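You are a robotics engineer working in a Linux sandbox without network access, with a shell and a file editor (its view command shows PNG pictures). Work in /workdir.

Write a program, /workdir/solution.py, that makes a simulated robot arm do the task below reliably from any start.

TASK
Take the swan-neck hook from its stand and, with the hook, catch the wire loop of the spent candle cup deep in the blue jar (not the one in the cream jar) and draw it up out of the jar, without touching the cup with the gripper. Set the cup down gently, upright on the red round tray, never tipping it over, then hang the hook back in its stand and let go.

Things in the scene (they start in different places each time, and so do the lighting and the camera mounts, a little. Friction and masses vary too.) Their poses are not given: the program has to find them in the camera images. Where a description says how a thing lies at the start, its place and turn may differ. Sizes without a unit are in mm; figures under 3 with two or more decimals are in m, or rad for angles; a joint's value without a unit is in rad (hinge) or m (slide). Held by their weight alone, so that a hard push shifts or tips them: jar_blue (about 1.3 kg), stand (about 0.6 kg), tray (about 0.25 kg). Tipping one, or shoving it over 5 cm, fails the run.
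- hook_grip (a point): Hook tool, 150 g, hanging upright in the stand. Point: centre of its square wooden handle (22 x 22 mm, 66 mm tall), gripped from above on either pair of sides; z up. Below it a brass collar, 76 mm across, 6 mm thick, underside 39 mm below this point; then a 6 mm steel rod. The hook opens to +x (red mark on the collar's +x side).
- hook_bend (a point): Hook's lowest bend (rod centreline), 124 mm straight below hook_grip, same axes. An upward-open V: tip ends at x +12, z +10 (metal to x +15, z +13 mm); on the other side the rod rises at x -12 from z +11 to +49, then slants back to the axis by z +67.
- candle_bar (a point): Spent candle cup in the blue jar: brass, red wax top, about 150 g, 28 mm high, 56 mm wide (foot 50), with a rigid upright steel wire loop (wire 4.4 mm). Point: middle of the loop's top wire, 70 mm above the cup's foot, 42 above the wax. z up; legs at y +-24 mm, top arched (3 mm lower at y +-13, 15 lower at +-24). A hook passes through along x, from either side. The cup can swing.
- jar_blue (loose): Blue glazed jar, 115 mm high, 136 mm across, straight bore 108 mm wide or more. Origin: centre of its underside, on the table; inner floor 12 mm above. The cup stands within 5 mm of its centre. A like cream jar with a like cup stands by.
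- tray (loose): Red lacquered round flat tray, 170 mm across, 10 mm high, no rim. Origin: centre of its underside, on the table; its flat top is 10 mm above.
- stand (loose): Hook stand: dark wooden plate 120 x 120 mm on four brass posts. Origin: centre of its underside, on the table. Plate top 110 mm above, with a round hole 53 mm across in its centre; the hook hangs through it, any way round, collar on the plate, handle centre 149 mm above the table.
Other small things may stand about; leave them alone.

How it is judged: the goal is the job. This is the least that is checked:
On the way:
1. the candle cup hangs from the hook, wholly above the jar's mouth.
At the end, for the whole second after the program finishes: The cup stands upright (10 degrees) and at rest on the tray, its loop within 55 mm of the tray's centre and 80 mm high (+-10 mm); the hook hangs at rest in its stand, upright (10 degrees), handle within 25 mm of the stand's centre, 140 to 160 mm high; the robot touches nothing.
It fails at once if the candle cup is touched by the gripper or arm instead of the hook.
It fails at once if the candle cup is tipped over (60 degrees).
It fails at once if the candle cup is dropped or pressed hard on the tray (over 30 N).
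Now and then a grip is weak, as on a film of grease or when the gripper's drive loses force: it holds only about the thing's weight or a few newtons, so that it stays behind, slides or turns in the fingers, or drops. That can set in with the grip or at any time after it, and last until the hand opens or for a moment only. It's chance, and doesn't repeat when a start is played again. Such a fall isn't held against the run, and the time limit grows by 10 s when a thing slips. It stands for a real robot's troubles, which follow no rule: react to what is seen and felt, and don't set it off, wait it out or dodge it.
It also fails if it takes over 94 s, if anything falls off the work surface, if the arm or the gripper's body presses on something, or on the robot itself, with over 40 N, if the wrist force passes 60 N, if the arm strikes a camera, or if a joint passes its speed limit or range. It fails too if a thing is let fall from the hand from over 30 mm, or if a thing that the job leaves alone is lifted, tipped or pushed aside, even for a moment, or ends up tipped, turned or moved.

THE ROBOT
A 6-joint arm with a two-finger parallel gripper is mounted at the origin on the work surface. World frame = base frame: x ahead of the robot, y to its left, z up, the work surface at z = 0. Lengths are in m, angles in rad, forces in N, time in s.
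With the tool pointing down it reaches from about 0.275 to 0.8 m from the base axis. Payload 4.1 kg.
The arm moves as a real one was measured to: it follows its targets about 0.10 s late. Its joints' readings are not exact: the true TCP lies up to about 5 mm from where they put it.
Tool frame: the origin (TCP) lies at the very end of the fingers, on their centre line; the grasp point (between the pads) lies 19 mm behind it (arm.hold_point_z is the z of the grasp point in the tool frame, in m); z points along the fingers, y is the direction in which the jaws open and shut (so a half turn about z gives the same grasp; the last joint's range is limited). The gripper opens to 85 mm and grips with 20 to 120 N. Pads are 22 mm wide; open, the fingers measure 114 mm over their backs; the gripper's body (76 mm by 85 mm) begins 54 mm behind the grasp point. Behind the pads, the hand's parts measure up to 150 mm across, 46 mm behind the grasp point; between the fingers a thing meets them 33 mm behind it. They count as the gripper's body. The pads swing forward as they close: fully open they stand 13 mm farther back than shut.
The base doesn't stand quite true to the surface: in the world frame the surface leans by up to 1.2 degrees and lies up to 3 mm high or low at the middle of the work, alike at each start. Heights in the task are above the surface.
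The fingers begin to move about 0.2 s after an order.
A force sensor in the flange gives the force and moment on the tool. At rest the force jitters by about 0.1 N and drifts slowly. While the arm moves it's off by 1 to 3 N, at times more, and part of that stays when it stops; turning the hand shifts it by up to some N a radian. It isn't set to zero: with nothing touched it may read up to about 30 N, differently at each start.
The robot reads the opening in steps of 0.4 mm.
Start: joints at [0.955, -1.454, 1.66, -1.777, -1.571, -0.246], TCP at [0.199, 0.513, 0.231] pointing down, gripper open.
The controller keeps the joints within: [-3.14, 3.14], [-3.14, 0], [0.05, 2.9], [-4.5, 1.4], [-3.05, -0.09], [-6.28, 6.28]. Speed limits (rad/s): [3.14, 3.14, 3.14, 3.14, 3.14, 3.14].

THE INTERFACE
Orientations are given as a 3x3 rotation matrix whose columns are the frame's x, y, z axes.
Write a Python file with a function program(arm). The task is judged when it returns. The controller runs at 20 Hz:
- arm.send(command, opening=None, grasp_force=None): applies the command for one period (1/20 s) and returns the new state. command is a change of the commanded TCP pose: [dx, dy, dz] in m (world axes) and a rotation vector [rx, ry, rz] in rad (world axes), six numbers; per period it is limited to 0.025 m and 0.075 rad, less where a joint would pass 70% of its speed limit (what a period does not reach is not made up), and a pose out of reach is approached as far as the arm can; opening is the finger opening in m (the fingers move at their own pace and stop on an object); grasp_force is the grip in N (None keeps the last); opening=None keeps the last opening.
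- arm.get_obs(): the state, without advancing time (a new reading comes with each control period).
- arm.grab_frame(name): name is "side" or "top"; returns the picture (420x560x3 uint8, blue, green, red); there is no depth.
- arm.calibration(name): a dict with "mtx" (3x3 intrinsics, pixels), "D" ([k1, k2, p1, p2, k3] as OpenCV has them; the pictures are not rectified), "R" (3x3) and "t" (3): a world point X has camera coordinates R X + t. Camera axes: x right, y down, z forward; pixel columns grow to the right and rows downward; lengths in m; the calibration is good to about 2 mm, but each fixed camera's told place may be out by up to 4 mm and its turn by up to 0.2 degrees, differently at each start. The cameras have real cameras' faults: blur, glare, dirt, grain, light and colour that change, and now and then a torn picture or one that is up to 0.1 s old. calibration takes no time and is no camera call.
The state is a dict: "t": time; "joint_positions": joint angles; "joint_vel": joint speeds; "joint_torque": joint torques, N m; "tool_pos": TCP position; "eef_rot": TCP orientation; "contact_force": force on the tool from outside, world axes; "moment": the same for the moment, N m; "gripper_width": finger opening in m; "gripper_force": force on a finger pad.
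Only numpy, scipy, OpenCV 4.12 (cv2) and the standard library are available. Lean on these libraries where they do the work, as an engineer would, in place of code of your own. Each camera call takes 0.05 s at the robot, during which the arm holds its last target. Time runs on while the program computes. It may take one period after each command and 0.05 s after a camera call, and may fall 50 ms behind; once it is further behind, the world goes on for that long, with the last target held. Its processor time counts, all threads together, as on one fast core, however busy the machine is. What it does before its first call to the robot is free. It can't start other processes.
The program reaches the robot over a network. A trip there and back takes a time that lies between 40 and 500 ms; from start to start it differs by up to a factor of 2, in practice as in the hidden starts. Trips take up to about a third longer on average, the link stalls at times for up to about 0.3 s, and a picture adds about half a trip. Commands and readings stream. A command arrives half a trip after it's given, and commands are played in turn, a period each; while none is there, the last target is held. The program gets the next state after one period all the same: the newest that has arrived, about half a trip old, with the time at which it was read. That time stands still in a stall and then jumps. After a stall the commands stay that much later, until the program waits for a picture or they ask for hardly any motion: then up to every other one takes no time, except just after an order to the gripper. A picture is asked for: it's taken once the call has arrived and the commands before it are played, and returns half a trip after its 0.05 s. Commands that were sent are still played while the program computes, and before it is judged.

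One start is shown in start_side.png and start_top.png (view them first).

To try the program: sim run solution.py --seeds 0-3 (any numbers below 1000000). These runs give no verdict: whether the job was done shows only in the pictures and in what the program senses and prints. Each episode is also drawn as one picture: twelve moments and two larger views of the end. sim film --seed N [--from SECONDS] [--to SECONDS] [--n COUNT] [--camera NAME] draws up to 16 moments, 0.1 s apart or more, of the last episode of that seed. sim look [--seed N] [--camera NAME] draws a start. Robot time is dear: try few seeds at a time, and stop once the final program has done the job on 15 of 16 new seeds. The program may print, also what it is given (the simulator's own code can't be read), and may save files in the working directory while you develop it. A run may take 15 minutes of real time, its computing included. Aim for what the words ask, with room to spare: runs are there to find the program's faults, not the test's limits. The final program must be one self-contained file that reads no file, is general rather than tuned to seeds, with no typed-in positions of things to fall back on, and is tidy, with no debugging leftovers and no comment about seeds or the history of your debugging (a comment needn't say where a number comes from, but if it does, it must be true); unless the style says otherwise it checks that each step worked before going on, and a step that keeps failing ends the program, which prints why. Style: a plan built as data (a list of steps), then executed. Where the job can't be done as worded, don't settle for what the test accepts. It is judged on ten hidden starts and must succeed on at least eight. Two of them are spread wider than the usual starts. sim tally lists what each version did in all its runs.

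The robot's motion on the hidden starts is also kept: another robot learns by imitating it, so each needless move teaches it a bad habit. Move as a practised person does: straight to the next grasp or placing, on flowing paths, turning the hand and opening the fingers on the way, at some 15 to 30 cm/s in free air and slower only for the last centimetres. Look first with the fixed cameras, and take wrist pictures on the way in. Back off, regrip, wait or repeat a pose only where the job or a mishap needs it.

View /workdir/start_side.png

View /workdir/start_top.png

```bash
cd /workdir; ls -la; sim --help; nproc; python3 -c "import cv2,scipy,numpy;print(cv2.__version__,scipy.__version__,numpy.__version__)"
```

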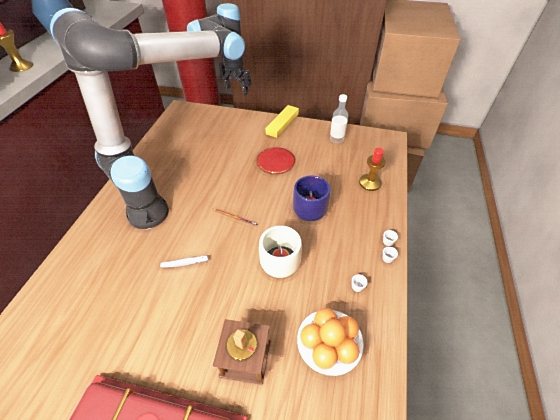

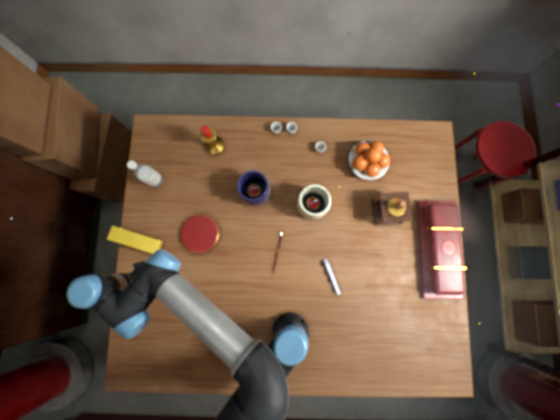

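```text
total 624
drwxr-xr-x  3 agent agent   4096 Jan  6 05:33 .
drwxr-xr-x 23 root  root    4096 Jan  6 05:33 ..
drwxr-xr-x  2 agent agent   4096 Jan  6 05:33 pics
-rw-r--r--  1 agent agent 353928 Jan  1  1970 start_side.png
-rw-r--r--  1 agent agent 267509 Jan  1  1970 start_top.png
usage: sim [-h] {run,look,film,tally} ...

positional arguments:
  {run,look,film,tally}

options:
  -h, --help            show this help message and exit
4
4.12.0 1.16.1 2.3.5
```

```bash
cd /workdir; sim run --help; sim look --help; sim film --help; ls pics
mkdir -p data
cat > grab.py <<'E'
import numpy as np, cv2, pickle, time, os
def program(arm):
    o=arm.get_obs()
    print(o)
    cal={n:arm.calibration(n) for n in('side','top')}
    print(cal)
    print([a for a in dir(arm) if not a.startswith('_')], arm.hold_point_z)
    fr={'side':[],'top':[]}
    for i in range(4):
        for n in fr:
            fr[n].append(arm.grab_frame(n)); print(arm.get_obs()['t'])
    k=len(os.listdir('data'))
    pickle.dump((cal,fr,o),open('data/s%d_%d.pkl'%(k,int(cal['side']['t'][0]*1e6)),'wb'))
E
sim run grab.py --seeds 0; ls data pics
```

```text
usage: sim run [-h] [--seeds SEEDS] [--film] program

positional arguments:
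  program

options:
  -h, --help     show this help message and exit
  --seeds SEEDS
  --film
usage: sim look [-h] [--seed SEED] [--camera CAMERA]

options:
  -h, --help       show this help message and exit
  --seed SEED
  --camera CAMERA
usage: sim film [-h] [--seed SEED] [--from START] [--to STOP] [--n N]
                [--camera CAMERA]

options:
  -h, --help       show this help message and exit
  --seed SEED
  --from START
  --to STOP
  --n N
  --camera CAMERA
seed 0: ran (2.48 s)
  peaks (forces smoothed over 0.04 s; joint_speed as a share of its limit): {'wrist_N': 0.02, 'joint_speed': 0.0}
  printed:
    {'t': 0.0, 'joint_positions': array([ 0.954888, -1.453512,  1.660032, -1.777296, -1.5708  , -0.246144]), 'joint_vel': array([ 9.29360256e-04, -7.40076603e-04, -2.34049736e-03, -4.81111386e-04,
           -2.30238177e-03,  7.14763414e-05]), 'joint_torque': array([-5.58142619e-01, -2.71903487e+01, -2.27784597e+01, -2.55026172e+00,
           -2.70205223e-02,  1.67527140e-03]), 'tool_pos': array([0.19876656, 0.51279542, 0.23129665]), 'eef_rot': array([[ 3.61395697e-01,  9.32412543e-01, -8.74454295e-06],
           [ 9.32412543e-01, -3.61395697e-01, -1.87137381e-05],
           [-2.06091644e-05, -1.39045708e-06, -1.00000000e+00]]), 'contact_force': array([  6.91872563,  12.95276374, -21.67386902]), 'moment': array([ 0.31574421, -0.39840064, -0.1367729 ]), 'gripper_force': 0.0, 'gripper_width': 0.085456}
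    {'side': {'mtx': array([[341.8625 ,   0.     , 283.56   ],
           [  0.     , 341.38125, 212.11625],
           [  0.     ,   0.     ,   1.     ]]), 'D': array([-0.05513,  0.06234, -0.00062,  0.00087, -0.02063]), 'R': array([[ 0.96755936,  0.2523482 , -0.01221782],
           [ 0.18506026, -0.74082503, -0.64570193],
           [-0.17199299,  0.62249391, -0.76349181]]), 't': array([-0.49453058, -0.01407405,  1.29928317])}, 'top': {'mtx': array([[290.75,   0.  , 284.  ],
           [  0.  , 290.75, 210.75],
           [  0.  ,   0.  ,   1.  ]]), 'D': array([-0.0238,  0.    ,  0.    ,  0.    ,  0.    ]), 'R': array([[-0.00577727, -0.99994581,  0.00866051],
           [-0.9858273 ,  0.00424317, -0.16770963],
           [ 0.1676638 , -0.00950667, -0.98579839]]), 't': array([0.01213902, 0.51833333, 1.16510669])}}
    ['MotionError', 'calibration', 'get_obs', 'grab_frame', 'hold_point_z', 'send'] -0.0187
    0.1167
    0.2583
    0.4083
    0.5583
    0.7
    0.85
    1.0
    1.1417
1 run
data:
s0_-494530.pkl

pics:
```

```bash
cd /workdir; for s in 1 2 3; do sim look --seed $s; done; ls pics; sim tally
```

```text
picture: /workdir/pics/look_1.png
picture: /workdir/pics/look_2.png
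picture: /workdir/pics/look_3.png
look_1.png
look_2.png
look_3.png
version 1, grab.py: 1 runs, on seeds 0; peak wrist force 0 N, highest fall 0 mm, largest shift of a thing to be left alone 0 mm
The program as it stands hasn't run.
```

View /workdir/pics/look_1.png

View /workdir/pics/look_2.png

```bash
cd /workdir; python3 -c "
import cv2
print(cv2.imread('pics/look_1.png').shape)"; sim look --seed 1 --camera top; sim look --seed 1 --camera wrist; ls pics
```

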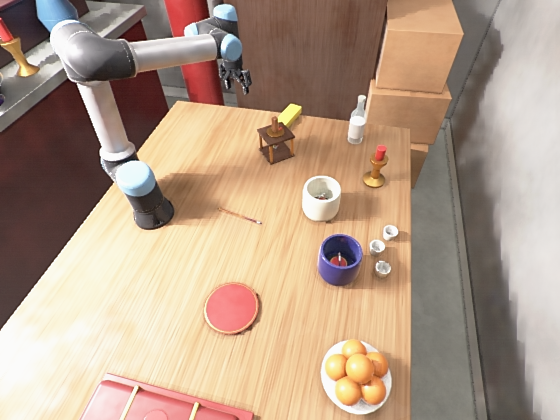

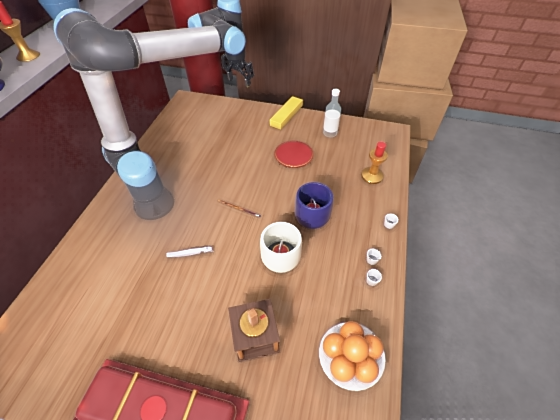

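```text
(420, 560, 3)
picture: /workdir/pics/look_4.png
look_1.png
look_2.png
look_3.png
look_4.png
refused: cameras: side, top
```

```bash
cd /workdir; rm data/*; cat > grab.py <<'E'
import numpy as np, cv2, pickle, time, os
def program(arm):
    o=arm.get_obs()
    cal={n:arm.calibration(n) for n in('side','top')}
    fr={'side':[],'top':[]}
    for i in range(4):
        for n in fr:
            fr[n].append(arm.grab_frame(n))
    name='data/%d.pkl'%(abs(int(cal['side']['t'][0]*1e6)))
    print(name,arm.get_obs()['t'],o['tool_pos'],-cal['side']['R'].T@cal['side']['t'],-cal['top']['R'].T@cal['top']['t'])
    pickle.dump((cal,fr,o),open(name,'wb'))
E
sim run grab.py --seeds 0-15 | tee grab.log | grep -v -e peaks -e printed; ls data
```

```text
seed 0: ran (2.48 s)
    data/494530.pkl 1.1417 [0.19876656 0.51279542 0.23129665] [ 0.70455983 -0.69442837  0.97686233] [0.31571107 0.02101528 1.23538467]
seed 1: ran (2.43 s)
    data/494959.pkl 1.1083 [0.19876815 0.51280876 0.23129666] [ 0.70432657 -0.67979714  0.99094942] [0.30109042 0.03098484 1.25823436]
seed 2: ran (2.87 s)
    data/503955.pkl 1.5167 [0.19875418 0.51280549 0.23128965] [ 0.70043467 -0.67695481  1.01240779] [0.31081952 0.04891617 1.26101388]
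seed 3: ran (2.74 s)
    data/479769.pkl 1.4 [0.19875452 0.51281761 0.23130126] [ 0.68414846 -0.67249217  0.97683743] [0.32410492 0.03200188 1.26221887]
seed 4: ran (2.44 s)
    data/459762.pkl 1.1167 [0.19875553 0.51280768 0.23129426] [ 0.72031344 -0.70615524  1.00532579] [0.30181418 0.01820104 1.26257046]
seed 5: ran (2.48 s)
    data/485679.pkl 1.1417 [0.19876217 0.51281705 0.23131186] [ 0.68853328 -0.68288209  0.99559209] [0.30984641 0.04342207 1.24933934]
seed 6: ran (2.6 s)
    data/475186.pkl 1.2667 [0.19877872 0.51280124 0.23130946] [ 0.705744   -0.69566514  0.98853765] [0.33791212 0.01693044 1.24998667]
seed 7: ran (2.38 s)
    data/477704.pkl 1.05 [0.19877787 0.51281709 0.23130486] [ 0.68695962 -0.69967227  0.996435  ] [0.29809176 0.02250487 1.24184065]
seed 8: ran (2.76 s)
    data/491861.pkl 1.4167 [0.19876589 0.51281692 0.23131807] [ 0.72038222 -0.6914218   1.01376373] [0.33193833 0.04101486 1.25180661]
seed 9: ran (2.69 s)
    data/500161.pkl 1.35 [0.1987473  0.51279009 0.23129945] [ 0.71846415 -0.67838451  0.99984263] [0.30921753 0.02985003 1.2618016 ]
seed 10: ran (2.48 s)
    data/493999.pkl 1.1583 [0.19876216 0.51280596 0.23128786] [ 0.72246649 -0.67705131  1.01410355] [0.33688047 0.02317703 1.26751658]
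seed 11: ran (2.87 s)
    data/470904.pkl 1.5167 [0.19876574 0.51283318 0.23132407] [ 0.71132542 -0.69605121  1.01713196] [0.30827977 0.02360022 1.26789103]
seed 12: ran (2.4 s)
    data/504254.pkl 1.075 [0.19875562 0.51281889 0.23130246] [ 0.68881655 -0.6765888   1.00785587] [0.32056367 0.03795696 1.25085237]
seed 13: ran (2.42 s)
    data/492418.pkl 1.0917 [0.19875528 0.51280165 0.23129485] [ 0.69161047 -0.68776119  1.00566777] [0.33445352 0.02810784 1.26264554]
seed 14: ran (2.55 s)
    data/490421.pkl 1.2167 [0.19877499 0.51282465 0.23131867] [ 0.69638894 -0.69755221  0.99476842] [0.33143097 0.02942274 1.25413884]
seed 15: ran (2.44 s)
    data/508403.pkl 1.1083 [0.19877865 0.51280143 0.23130646] [ 0.70002265 -0.68375631  1.00654822] [0.30644045 0.03585835 1.26188914]
16 run
459762.pkl
470904.pkl
475186.pkl
477704.pkl
479769.pkl
485679.pkl
490421.pkl
491861.pkl
492418.pkl
493999.pkl
494530.pkl
494959.pkl
500161.pkl
503955.pkl
504254.pkl
508403.pkl
```

```bash
cd /workdir; i=0; for f in $(grep -o 'data/[0-9]*.pkl' grab.log); do mv $f data/s$i.pkl; i=$((i+1)); done
cat > mont.py <<'E'
import pickle,cv2,numpy as np
for n in('side','top'):
    ims=[pickle.load(open(f'data/s{i}.pkl','rb'))[1][n][0] for i in range(16)]
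    cv2.imwrite(f'pics/m_{n}.png',np.vstack([np.hstack(ims[r*4:r*4+4]) for r in range(4)]))
E
python3 mont.py
```

View /workdir/pics/m_side.png

View /workdir/pics/m_top.png

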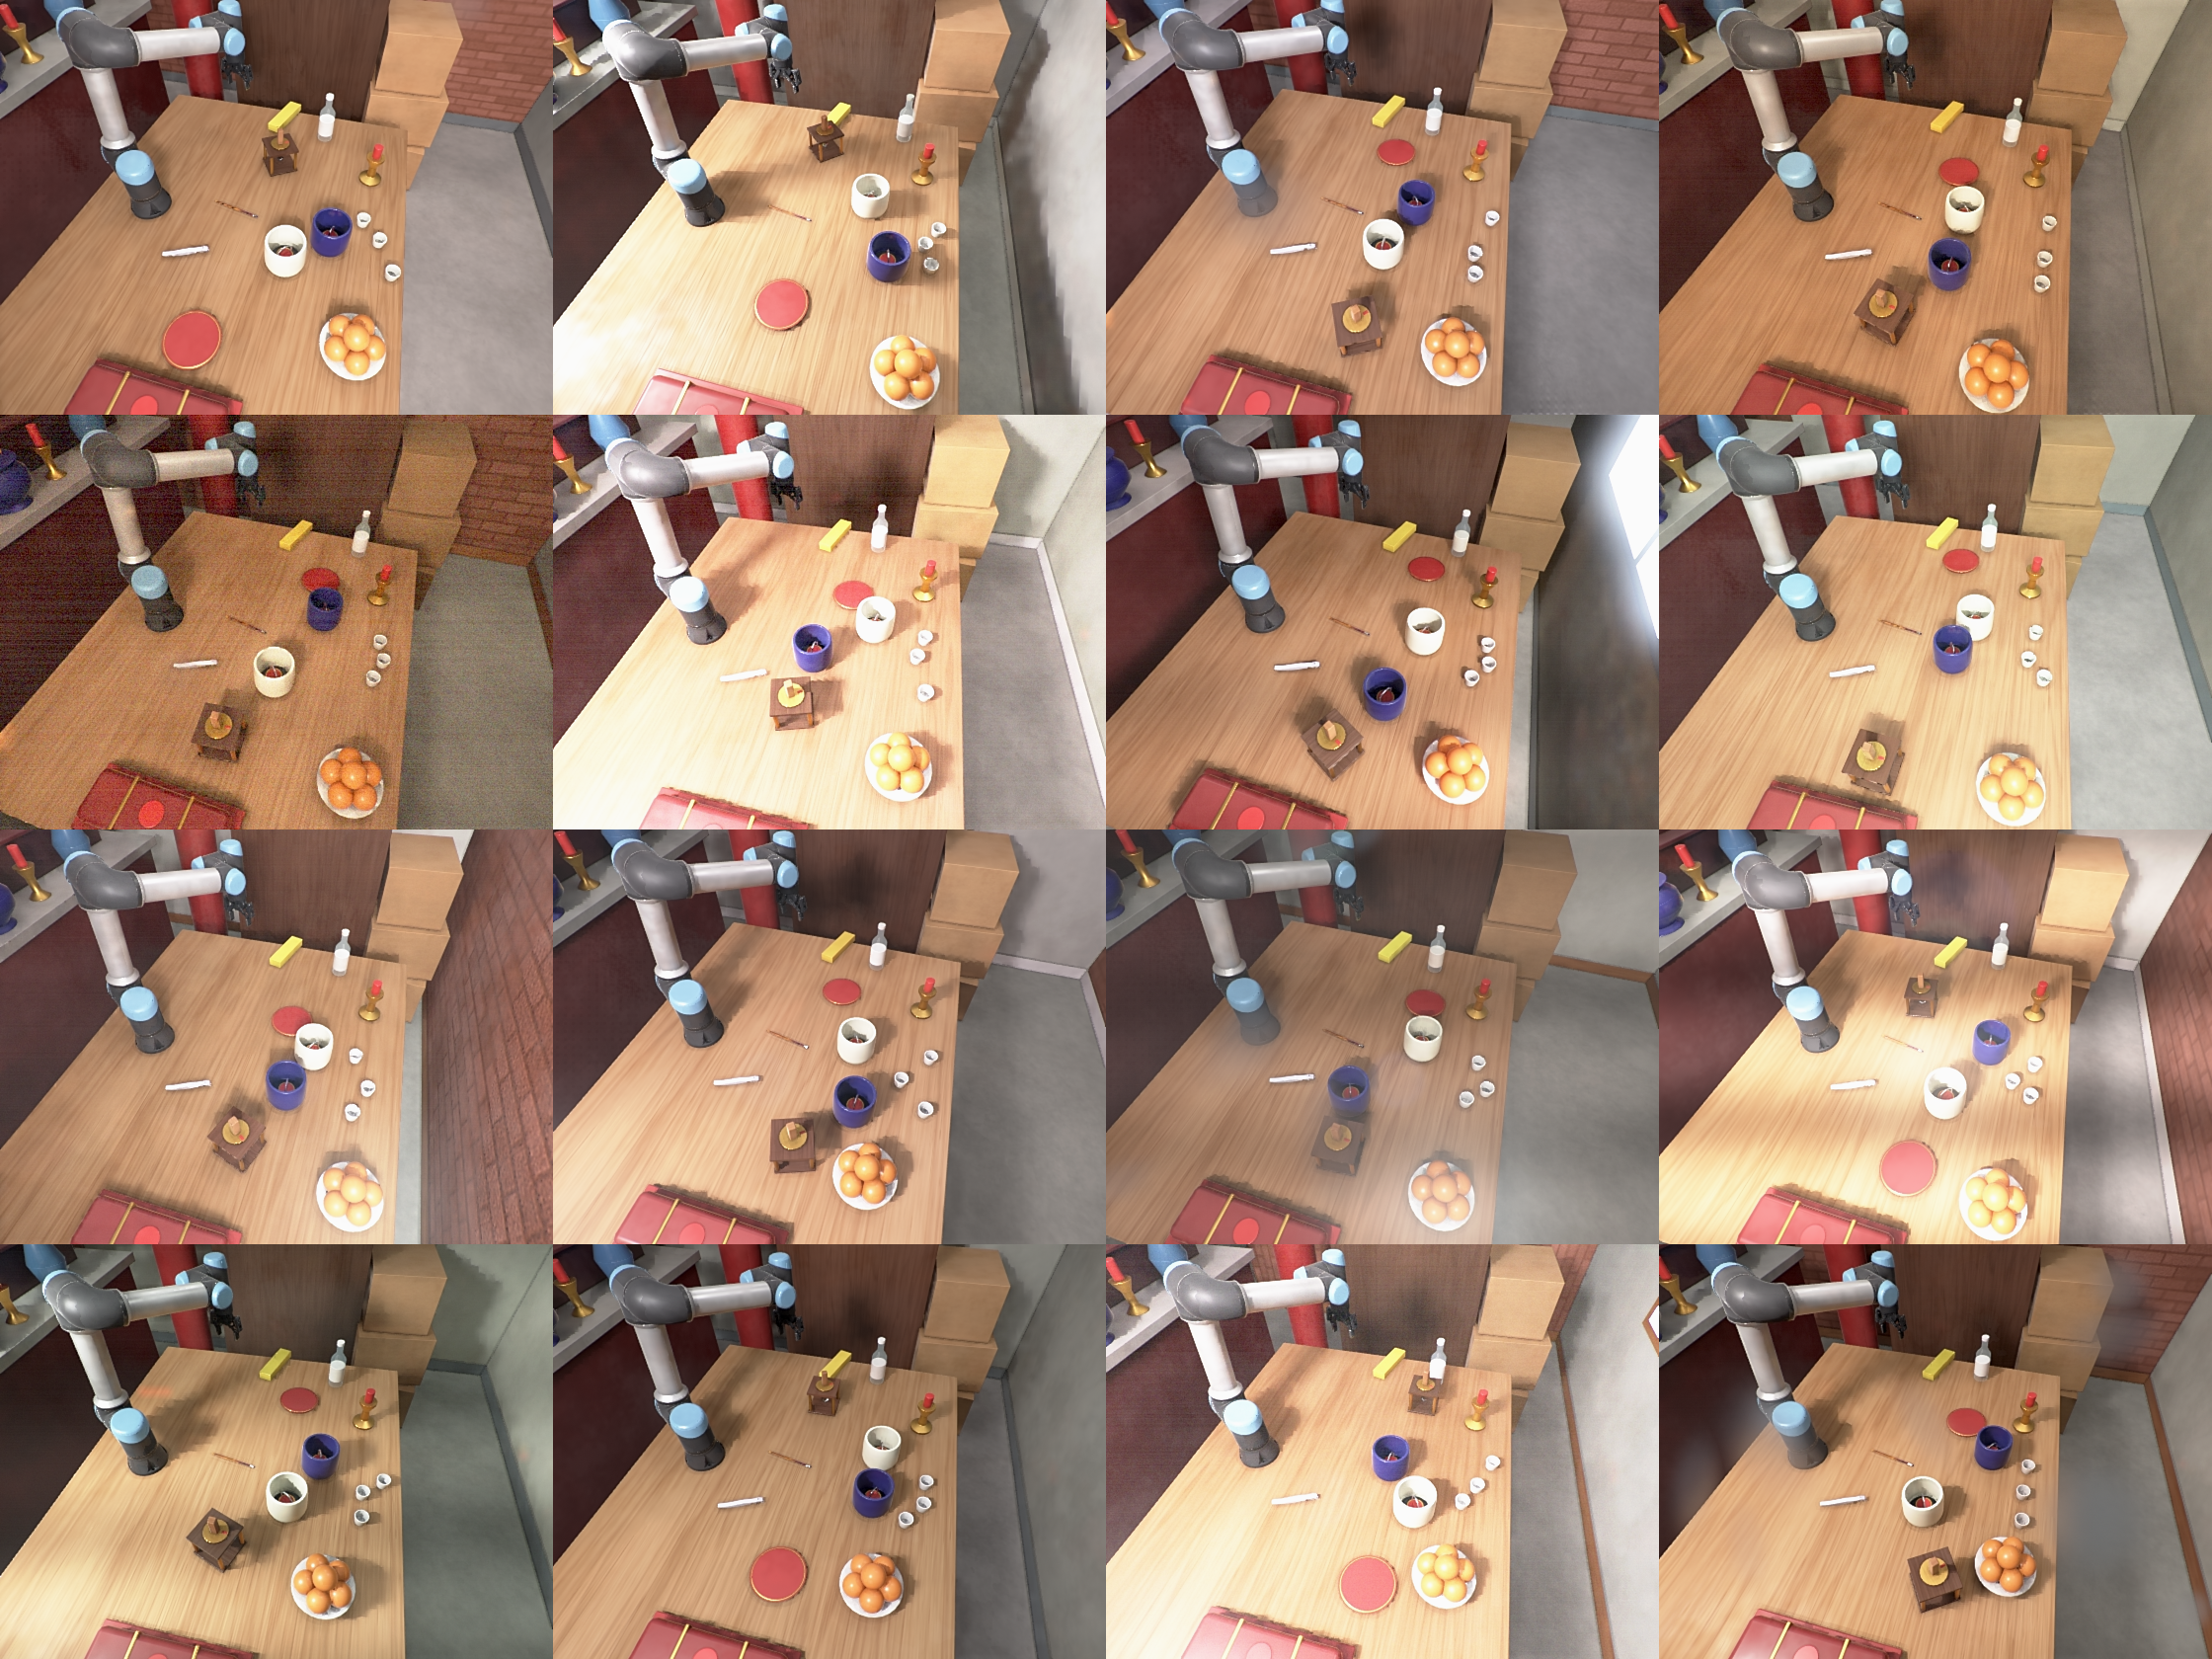

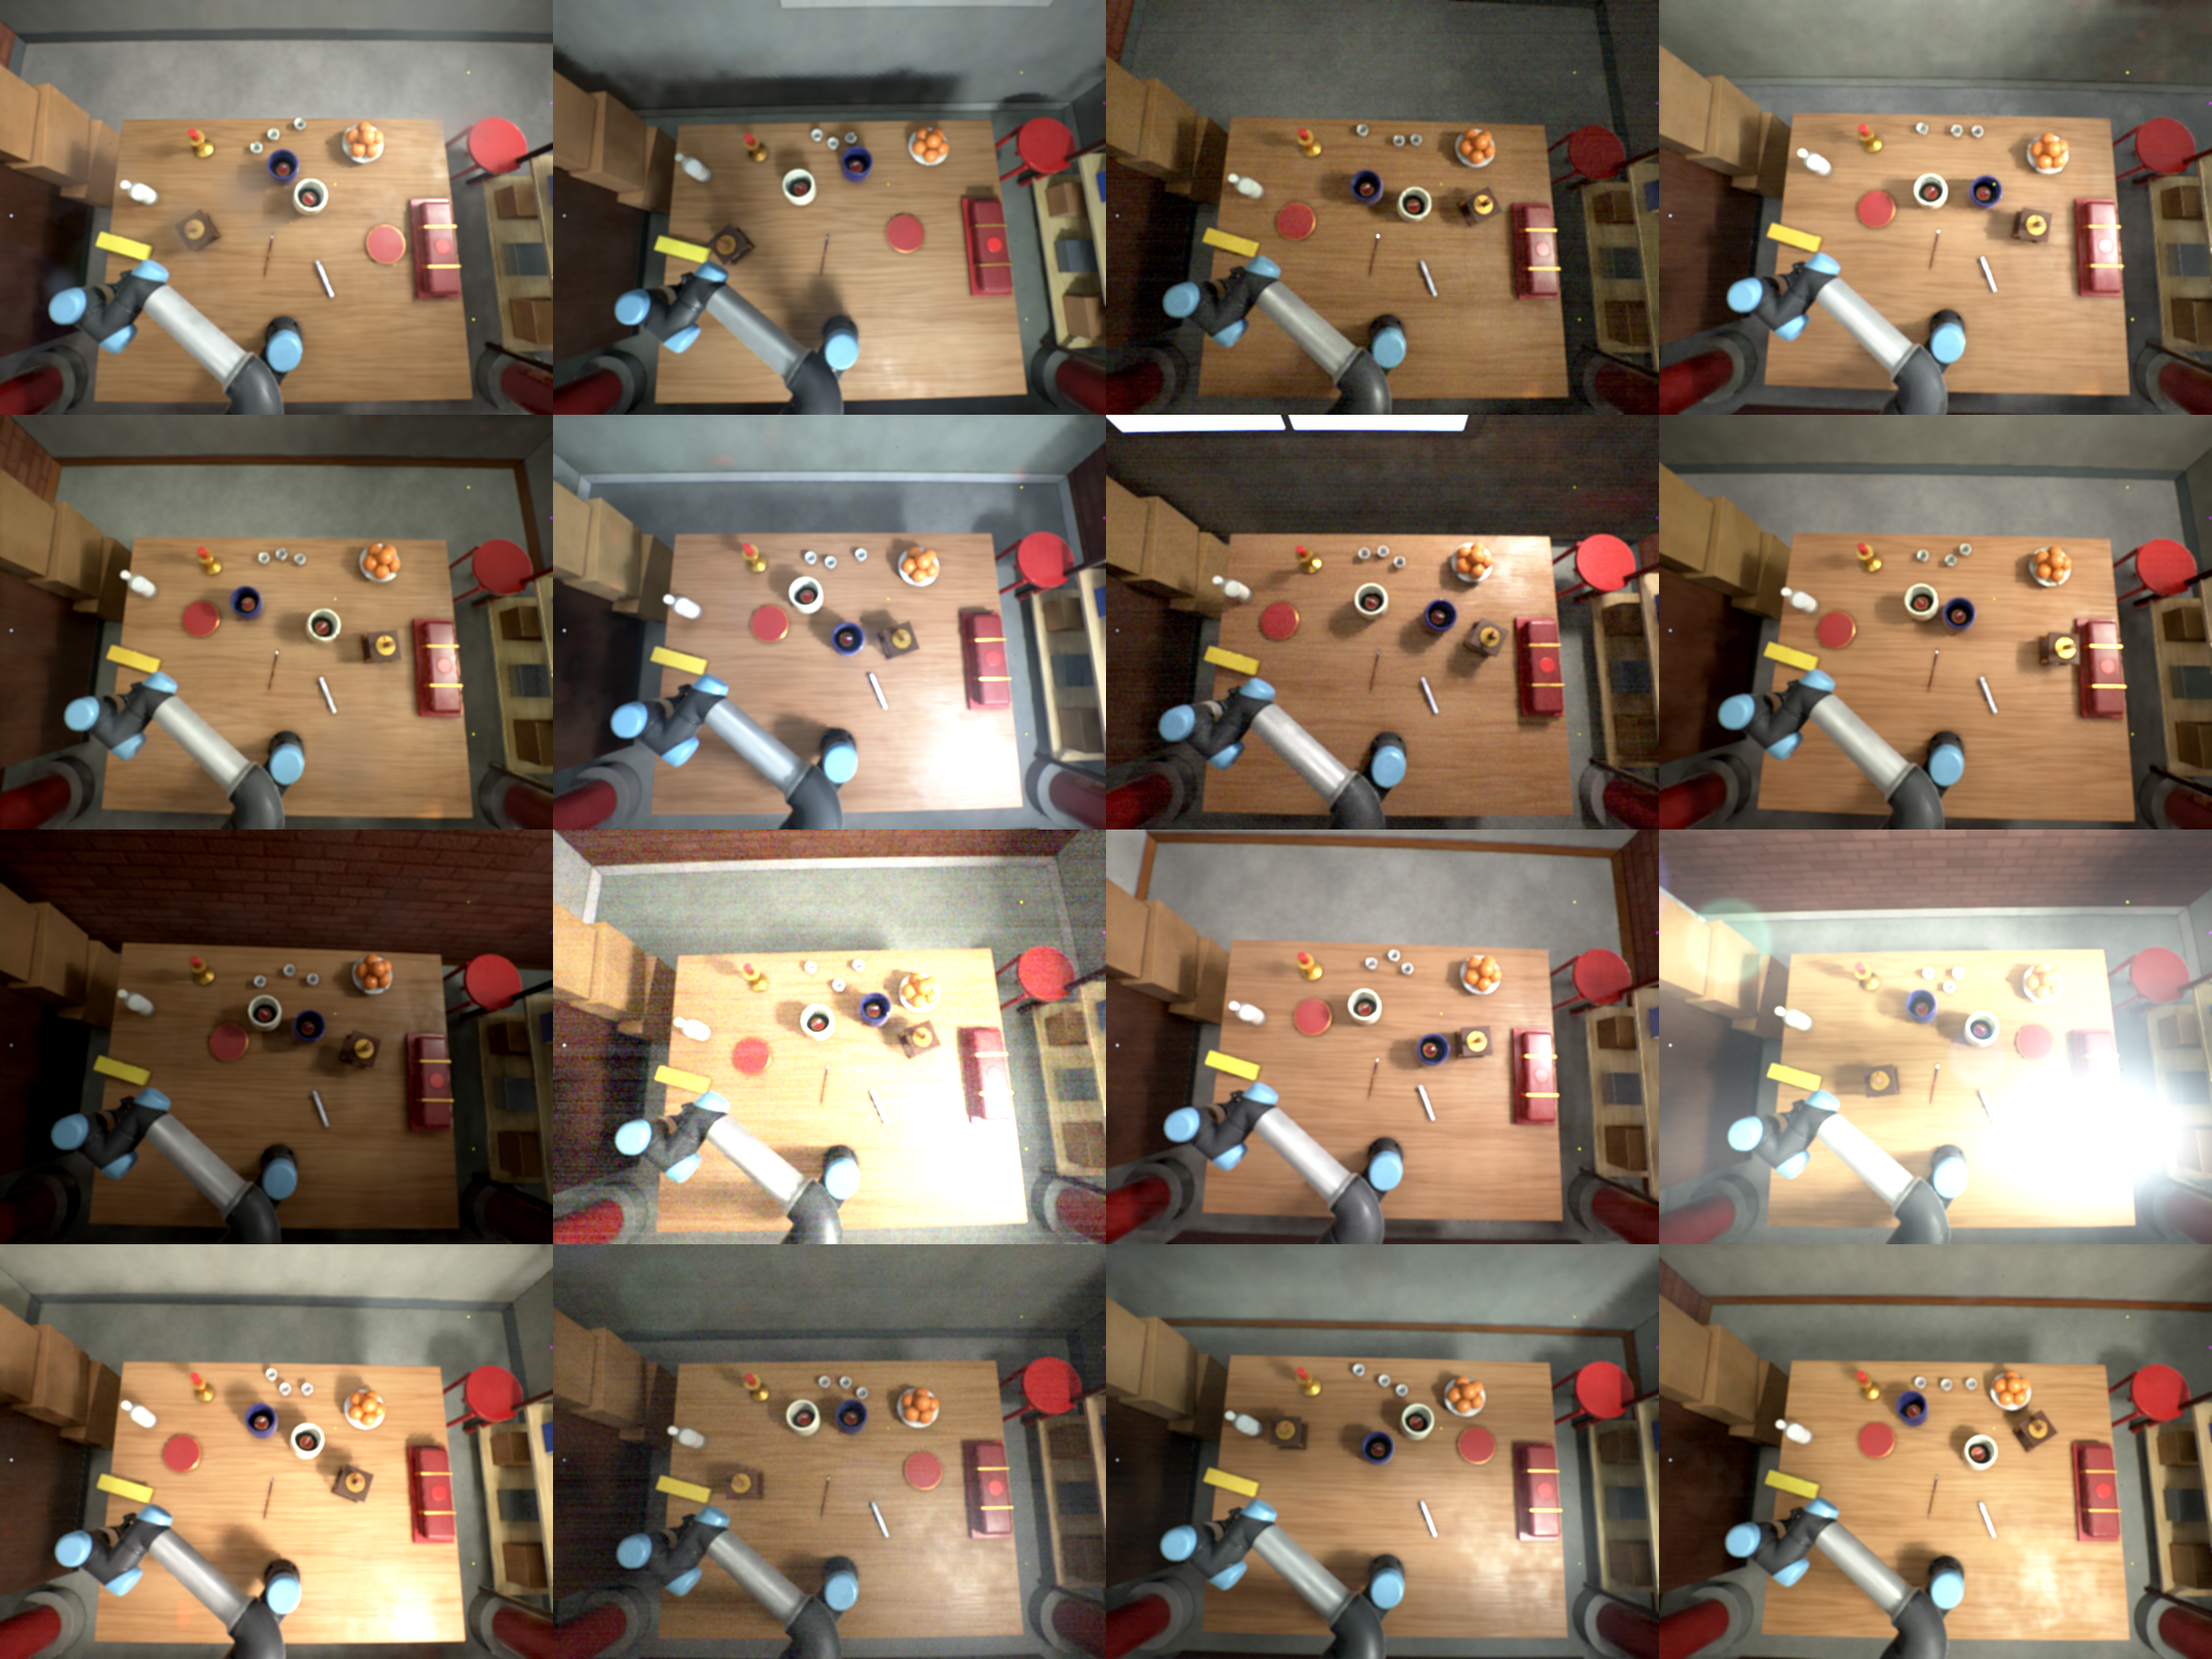

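```bash
cd /workdir; cat > dev.py <<'E'
import pickle,cv2,numpy as np
class Cam:
    def __init__(s,c,frames):
        s.K,s.D,s.R,s.t=c['mtx'],c['D'],c['R'],c['t']; s.pos=-s.R.T@s.t
        s.img=np.median(np.array(frames,np.float32),0).astype(np.float32)
    def proj(s,P):
        X=P@s.R.T+s.t; x=X[...,0]/X[...,2]; y=X[...,1]/X[...,2]; r=x*x+y*y
        k1,k2,p1,p2,k3=s.D; f=1+r*(k1+r*(k2+r*k3))
        return np.stack([s.K[0,0]*(x*f+2*p1*x*y+p2*(r+2*x*x))+s.K[0,2],s.K[1,1]*(y*f+p1*(r+2*y*y)+2*p2*x*y)+s.K[1,2]],-1).astype(np.float32)
    def ortho(s,xs,ys,z,interp=cv2.INTER_LINEAR):
        X,Y=np.meshgrid(xs,ys,indexing='ij')
        return cv2.remap(s.img,s.proj(np.stack([X,Y,X*0+z],-1)),None,interp)
def load(i):
    cal,fr,o=pickle.load(open(f'data/s{i}.pkl','rb'))
    return [Cam(cal[n],fr[n]) for n in('side','top')]
st=.004
xs=np.arange(.15,.82,st); ys=np.arange(-.6,.6,st)
def mask(r0,r1,R):
    n=int(R/st)+1; g=np.arange(-n,n+1)*st; r=np.hypot(*np.meshgrid(g,g)); m=((r>=r0)&(r<r1)).astype(np.float32); return m/m.sum()
def f(im,r0,r1): return cv2.filter2D(im,-1,mask(r0,r1,r1))
def coarse(cams):
    out={}
    S={'jar':[],'tray':[],'stand':[]}
    for c in cams:
        L=np.log(c.ortho(xs,ys,.113)+12); b,g,r=cv2.split(L)
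        blue=b-(g+r)/2
        S['jar'].append(f(blue,.045,.068)-f(blue,.08,.1)*.5)
        yel=(g+r)/2-b; lum=(r+g)/2
        m=f(lum,.044,.058); sd=np.sqrt(np.maximum(f(lum*lum,.044,.058)-m*m,0))
        S['stand'].append(np.minimum(f(lum,.015,.034)-m, f(lum,.09,.11)-m+.2)-sd+.5*np.minimum(f(yel,.015,.034)-f(yel,.044,.058),.3))
        L=np.log(c.ortho(xs,ys,.01)+12); b,g,r=cv2.split(L)
        red=r-g
        S['tray'].append(f(red,0,.078)-f(red,.09,.11))
    for k,v in S.items():
        s=v[0]+v[1]; i,j=np.unravel_index(s.argmax(),s.shape); s2=s.copy(); s2[max(i-20,0):i+20,max(j-20,0):j+20]=-9
        out[k]=(xs[i],ys[j],s.max(),s2.max())
    return out
def crop(c,P,half,size=300):
    u=c.proj(np.array(P)); h=half*c.K[0,0]/np.linalg.norm(c.pos-P)
    g=np.linspace(-h,h,size); U,V=np.meshgrid(g+u[0],g+u[1])
    im=cv2.remap(c.img,U.astype(np.float32),V.astype(np.float32),cv2.INTER_CUBIC)
    return np.clip(im*255/np.percentile(im,99.5),0,255).astype(np.uint8)
if __name__=='__main__':
    A=[];B=[]
    for i in range(16):
        cams=load(i); o=coarse(cams); print(i,{k:np.round(v,3).tolist() for k,v in o.items()})
        A.append(np.hstack([crop(c,[*o['stand'][:2],.125],.085) for c in cams]))
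        B.append(np.hstack([crop(c,[*o['jar'][:2],.08],.09) for c in cams]))
    for n,ims in(('stand',A),('jar',B)):
        cv2.imwrite(f'pics/z_{n}.png',np.vstack([np.hstack(ims[r*3:r*3+3]) for r in range(5)]))
E
python3 dev.py
```

View /workdir/pics/z_stand.png

View /workdir/pics/z_jar.png

```text
0 {'jar': [0.686, -0.008, 0.987, 0.167], 'tray': [0.362, -0.436, 0.814, 0.392], 'stand': [0.422, 0.348, 0.795, 0.058]}
1 {'jar': [0.698, -0.084, 0.824, 0.204], 'tray': [0.41, -0.292, 0.955, 0.581], 'stand': [0.37, 0.448, 0.495, 0.338]}
2 {'jar': [0.602, 0.092, 1.184, 0.205], 'tray': [0.462, 0.404, 1.128, 0.555], 'stand': [0.534, -0.384, 0.862, 0.152]}
3 {'jar': [0.566, -0.156, 0.9, 0.222], 'tray': [0.498, 0.316, 1.139, 0.429], 'stand': [0.43, -0.348, 0.832, 0.101]}
4 {'jar': [0.602, 0.168, 1.014, 0.097], 'tray': [0.542, 0.388, 1.229, 0.627], 'stand': [0.422, -0.388, 0.892, 0.078]}
5 {'jar': [0.438, -0.044, 0.94, 0.23], 'tray': [0.514, 0.296, 0.983, 0.401], 'stand': [0.43, -0.252, 0.719, 0.066]}
6 {'jar': [0.55, -0.212, 1.018, 0.198], 'tray': [0.534, 0.48, 1.267, 0.706], 'stand': [0.462, -0.4, 0.648, 0.03]}
7 {'jar': [0.546, -0.048, 0.941, 0.2], 'tray': [0.478, 0.488, 1.127, 0.473], 'stand': [0.418, -0.46, 0.262, -0.009]}
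8 {'jar': [0.562, -0.112, 1.091, 0.289], 'tray': [0.498, 0.228, 0.977, 0.548], 'stand': [0.47, -0.332, 0.956, 0.087]}
9 {'jar': [0.634, -0.164, 0.897, 0.239], 'tray': [0.454, 0.38, 0.969, 0.522], 'stand': [0.506, -0.34, 0.594, 0.135]}
10 {'jar': [0.446, -0.184, 0.802, 0.182], 'tray': [0.582, 0.344, 0.908, 0.419], 'stand': [0.482, -0.36, 0.57, 0.131]}
11 {'jar': [0.65, 0.104, 0.648, 0.153], 'tray': [0.506, -0.388, 0.425, 0.225], 'stand': [0.334, 0.276, 0.445, 0.013]}
12 {'jar': [0.642, 0.088, 1.085, 0.248], 'tray': [0.514, 0.44, 1.046, 0.6], 'stand': [0.386, -0.284, 0.783, 0.286]}
13 {'jar': [0.654, -0.06, 0.975, 0.168], 'tray': [0.43, -0.368, 0.874, 0.325], 'stand': [0.378, 0.392, 0.811, 0.133]}
14 {'jar': [0.51, 0.044, 0.89, 0.148], 'tray': [0.546, -0.384, 0.819, 0.449], 'stand': [0.57, 0.42, 0.807, 0.195]}
15 {'jar': [0.686, 0.148, 1.049, 0.225], 'tray': [0.562, 0.316, 1.121, 0.521], 'stand': [0.598, -0.368, 1.153, 0.092]}
```

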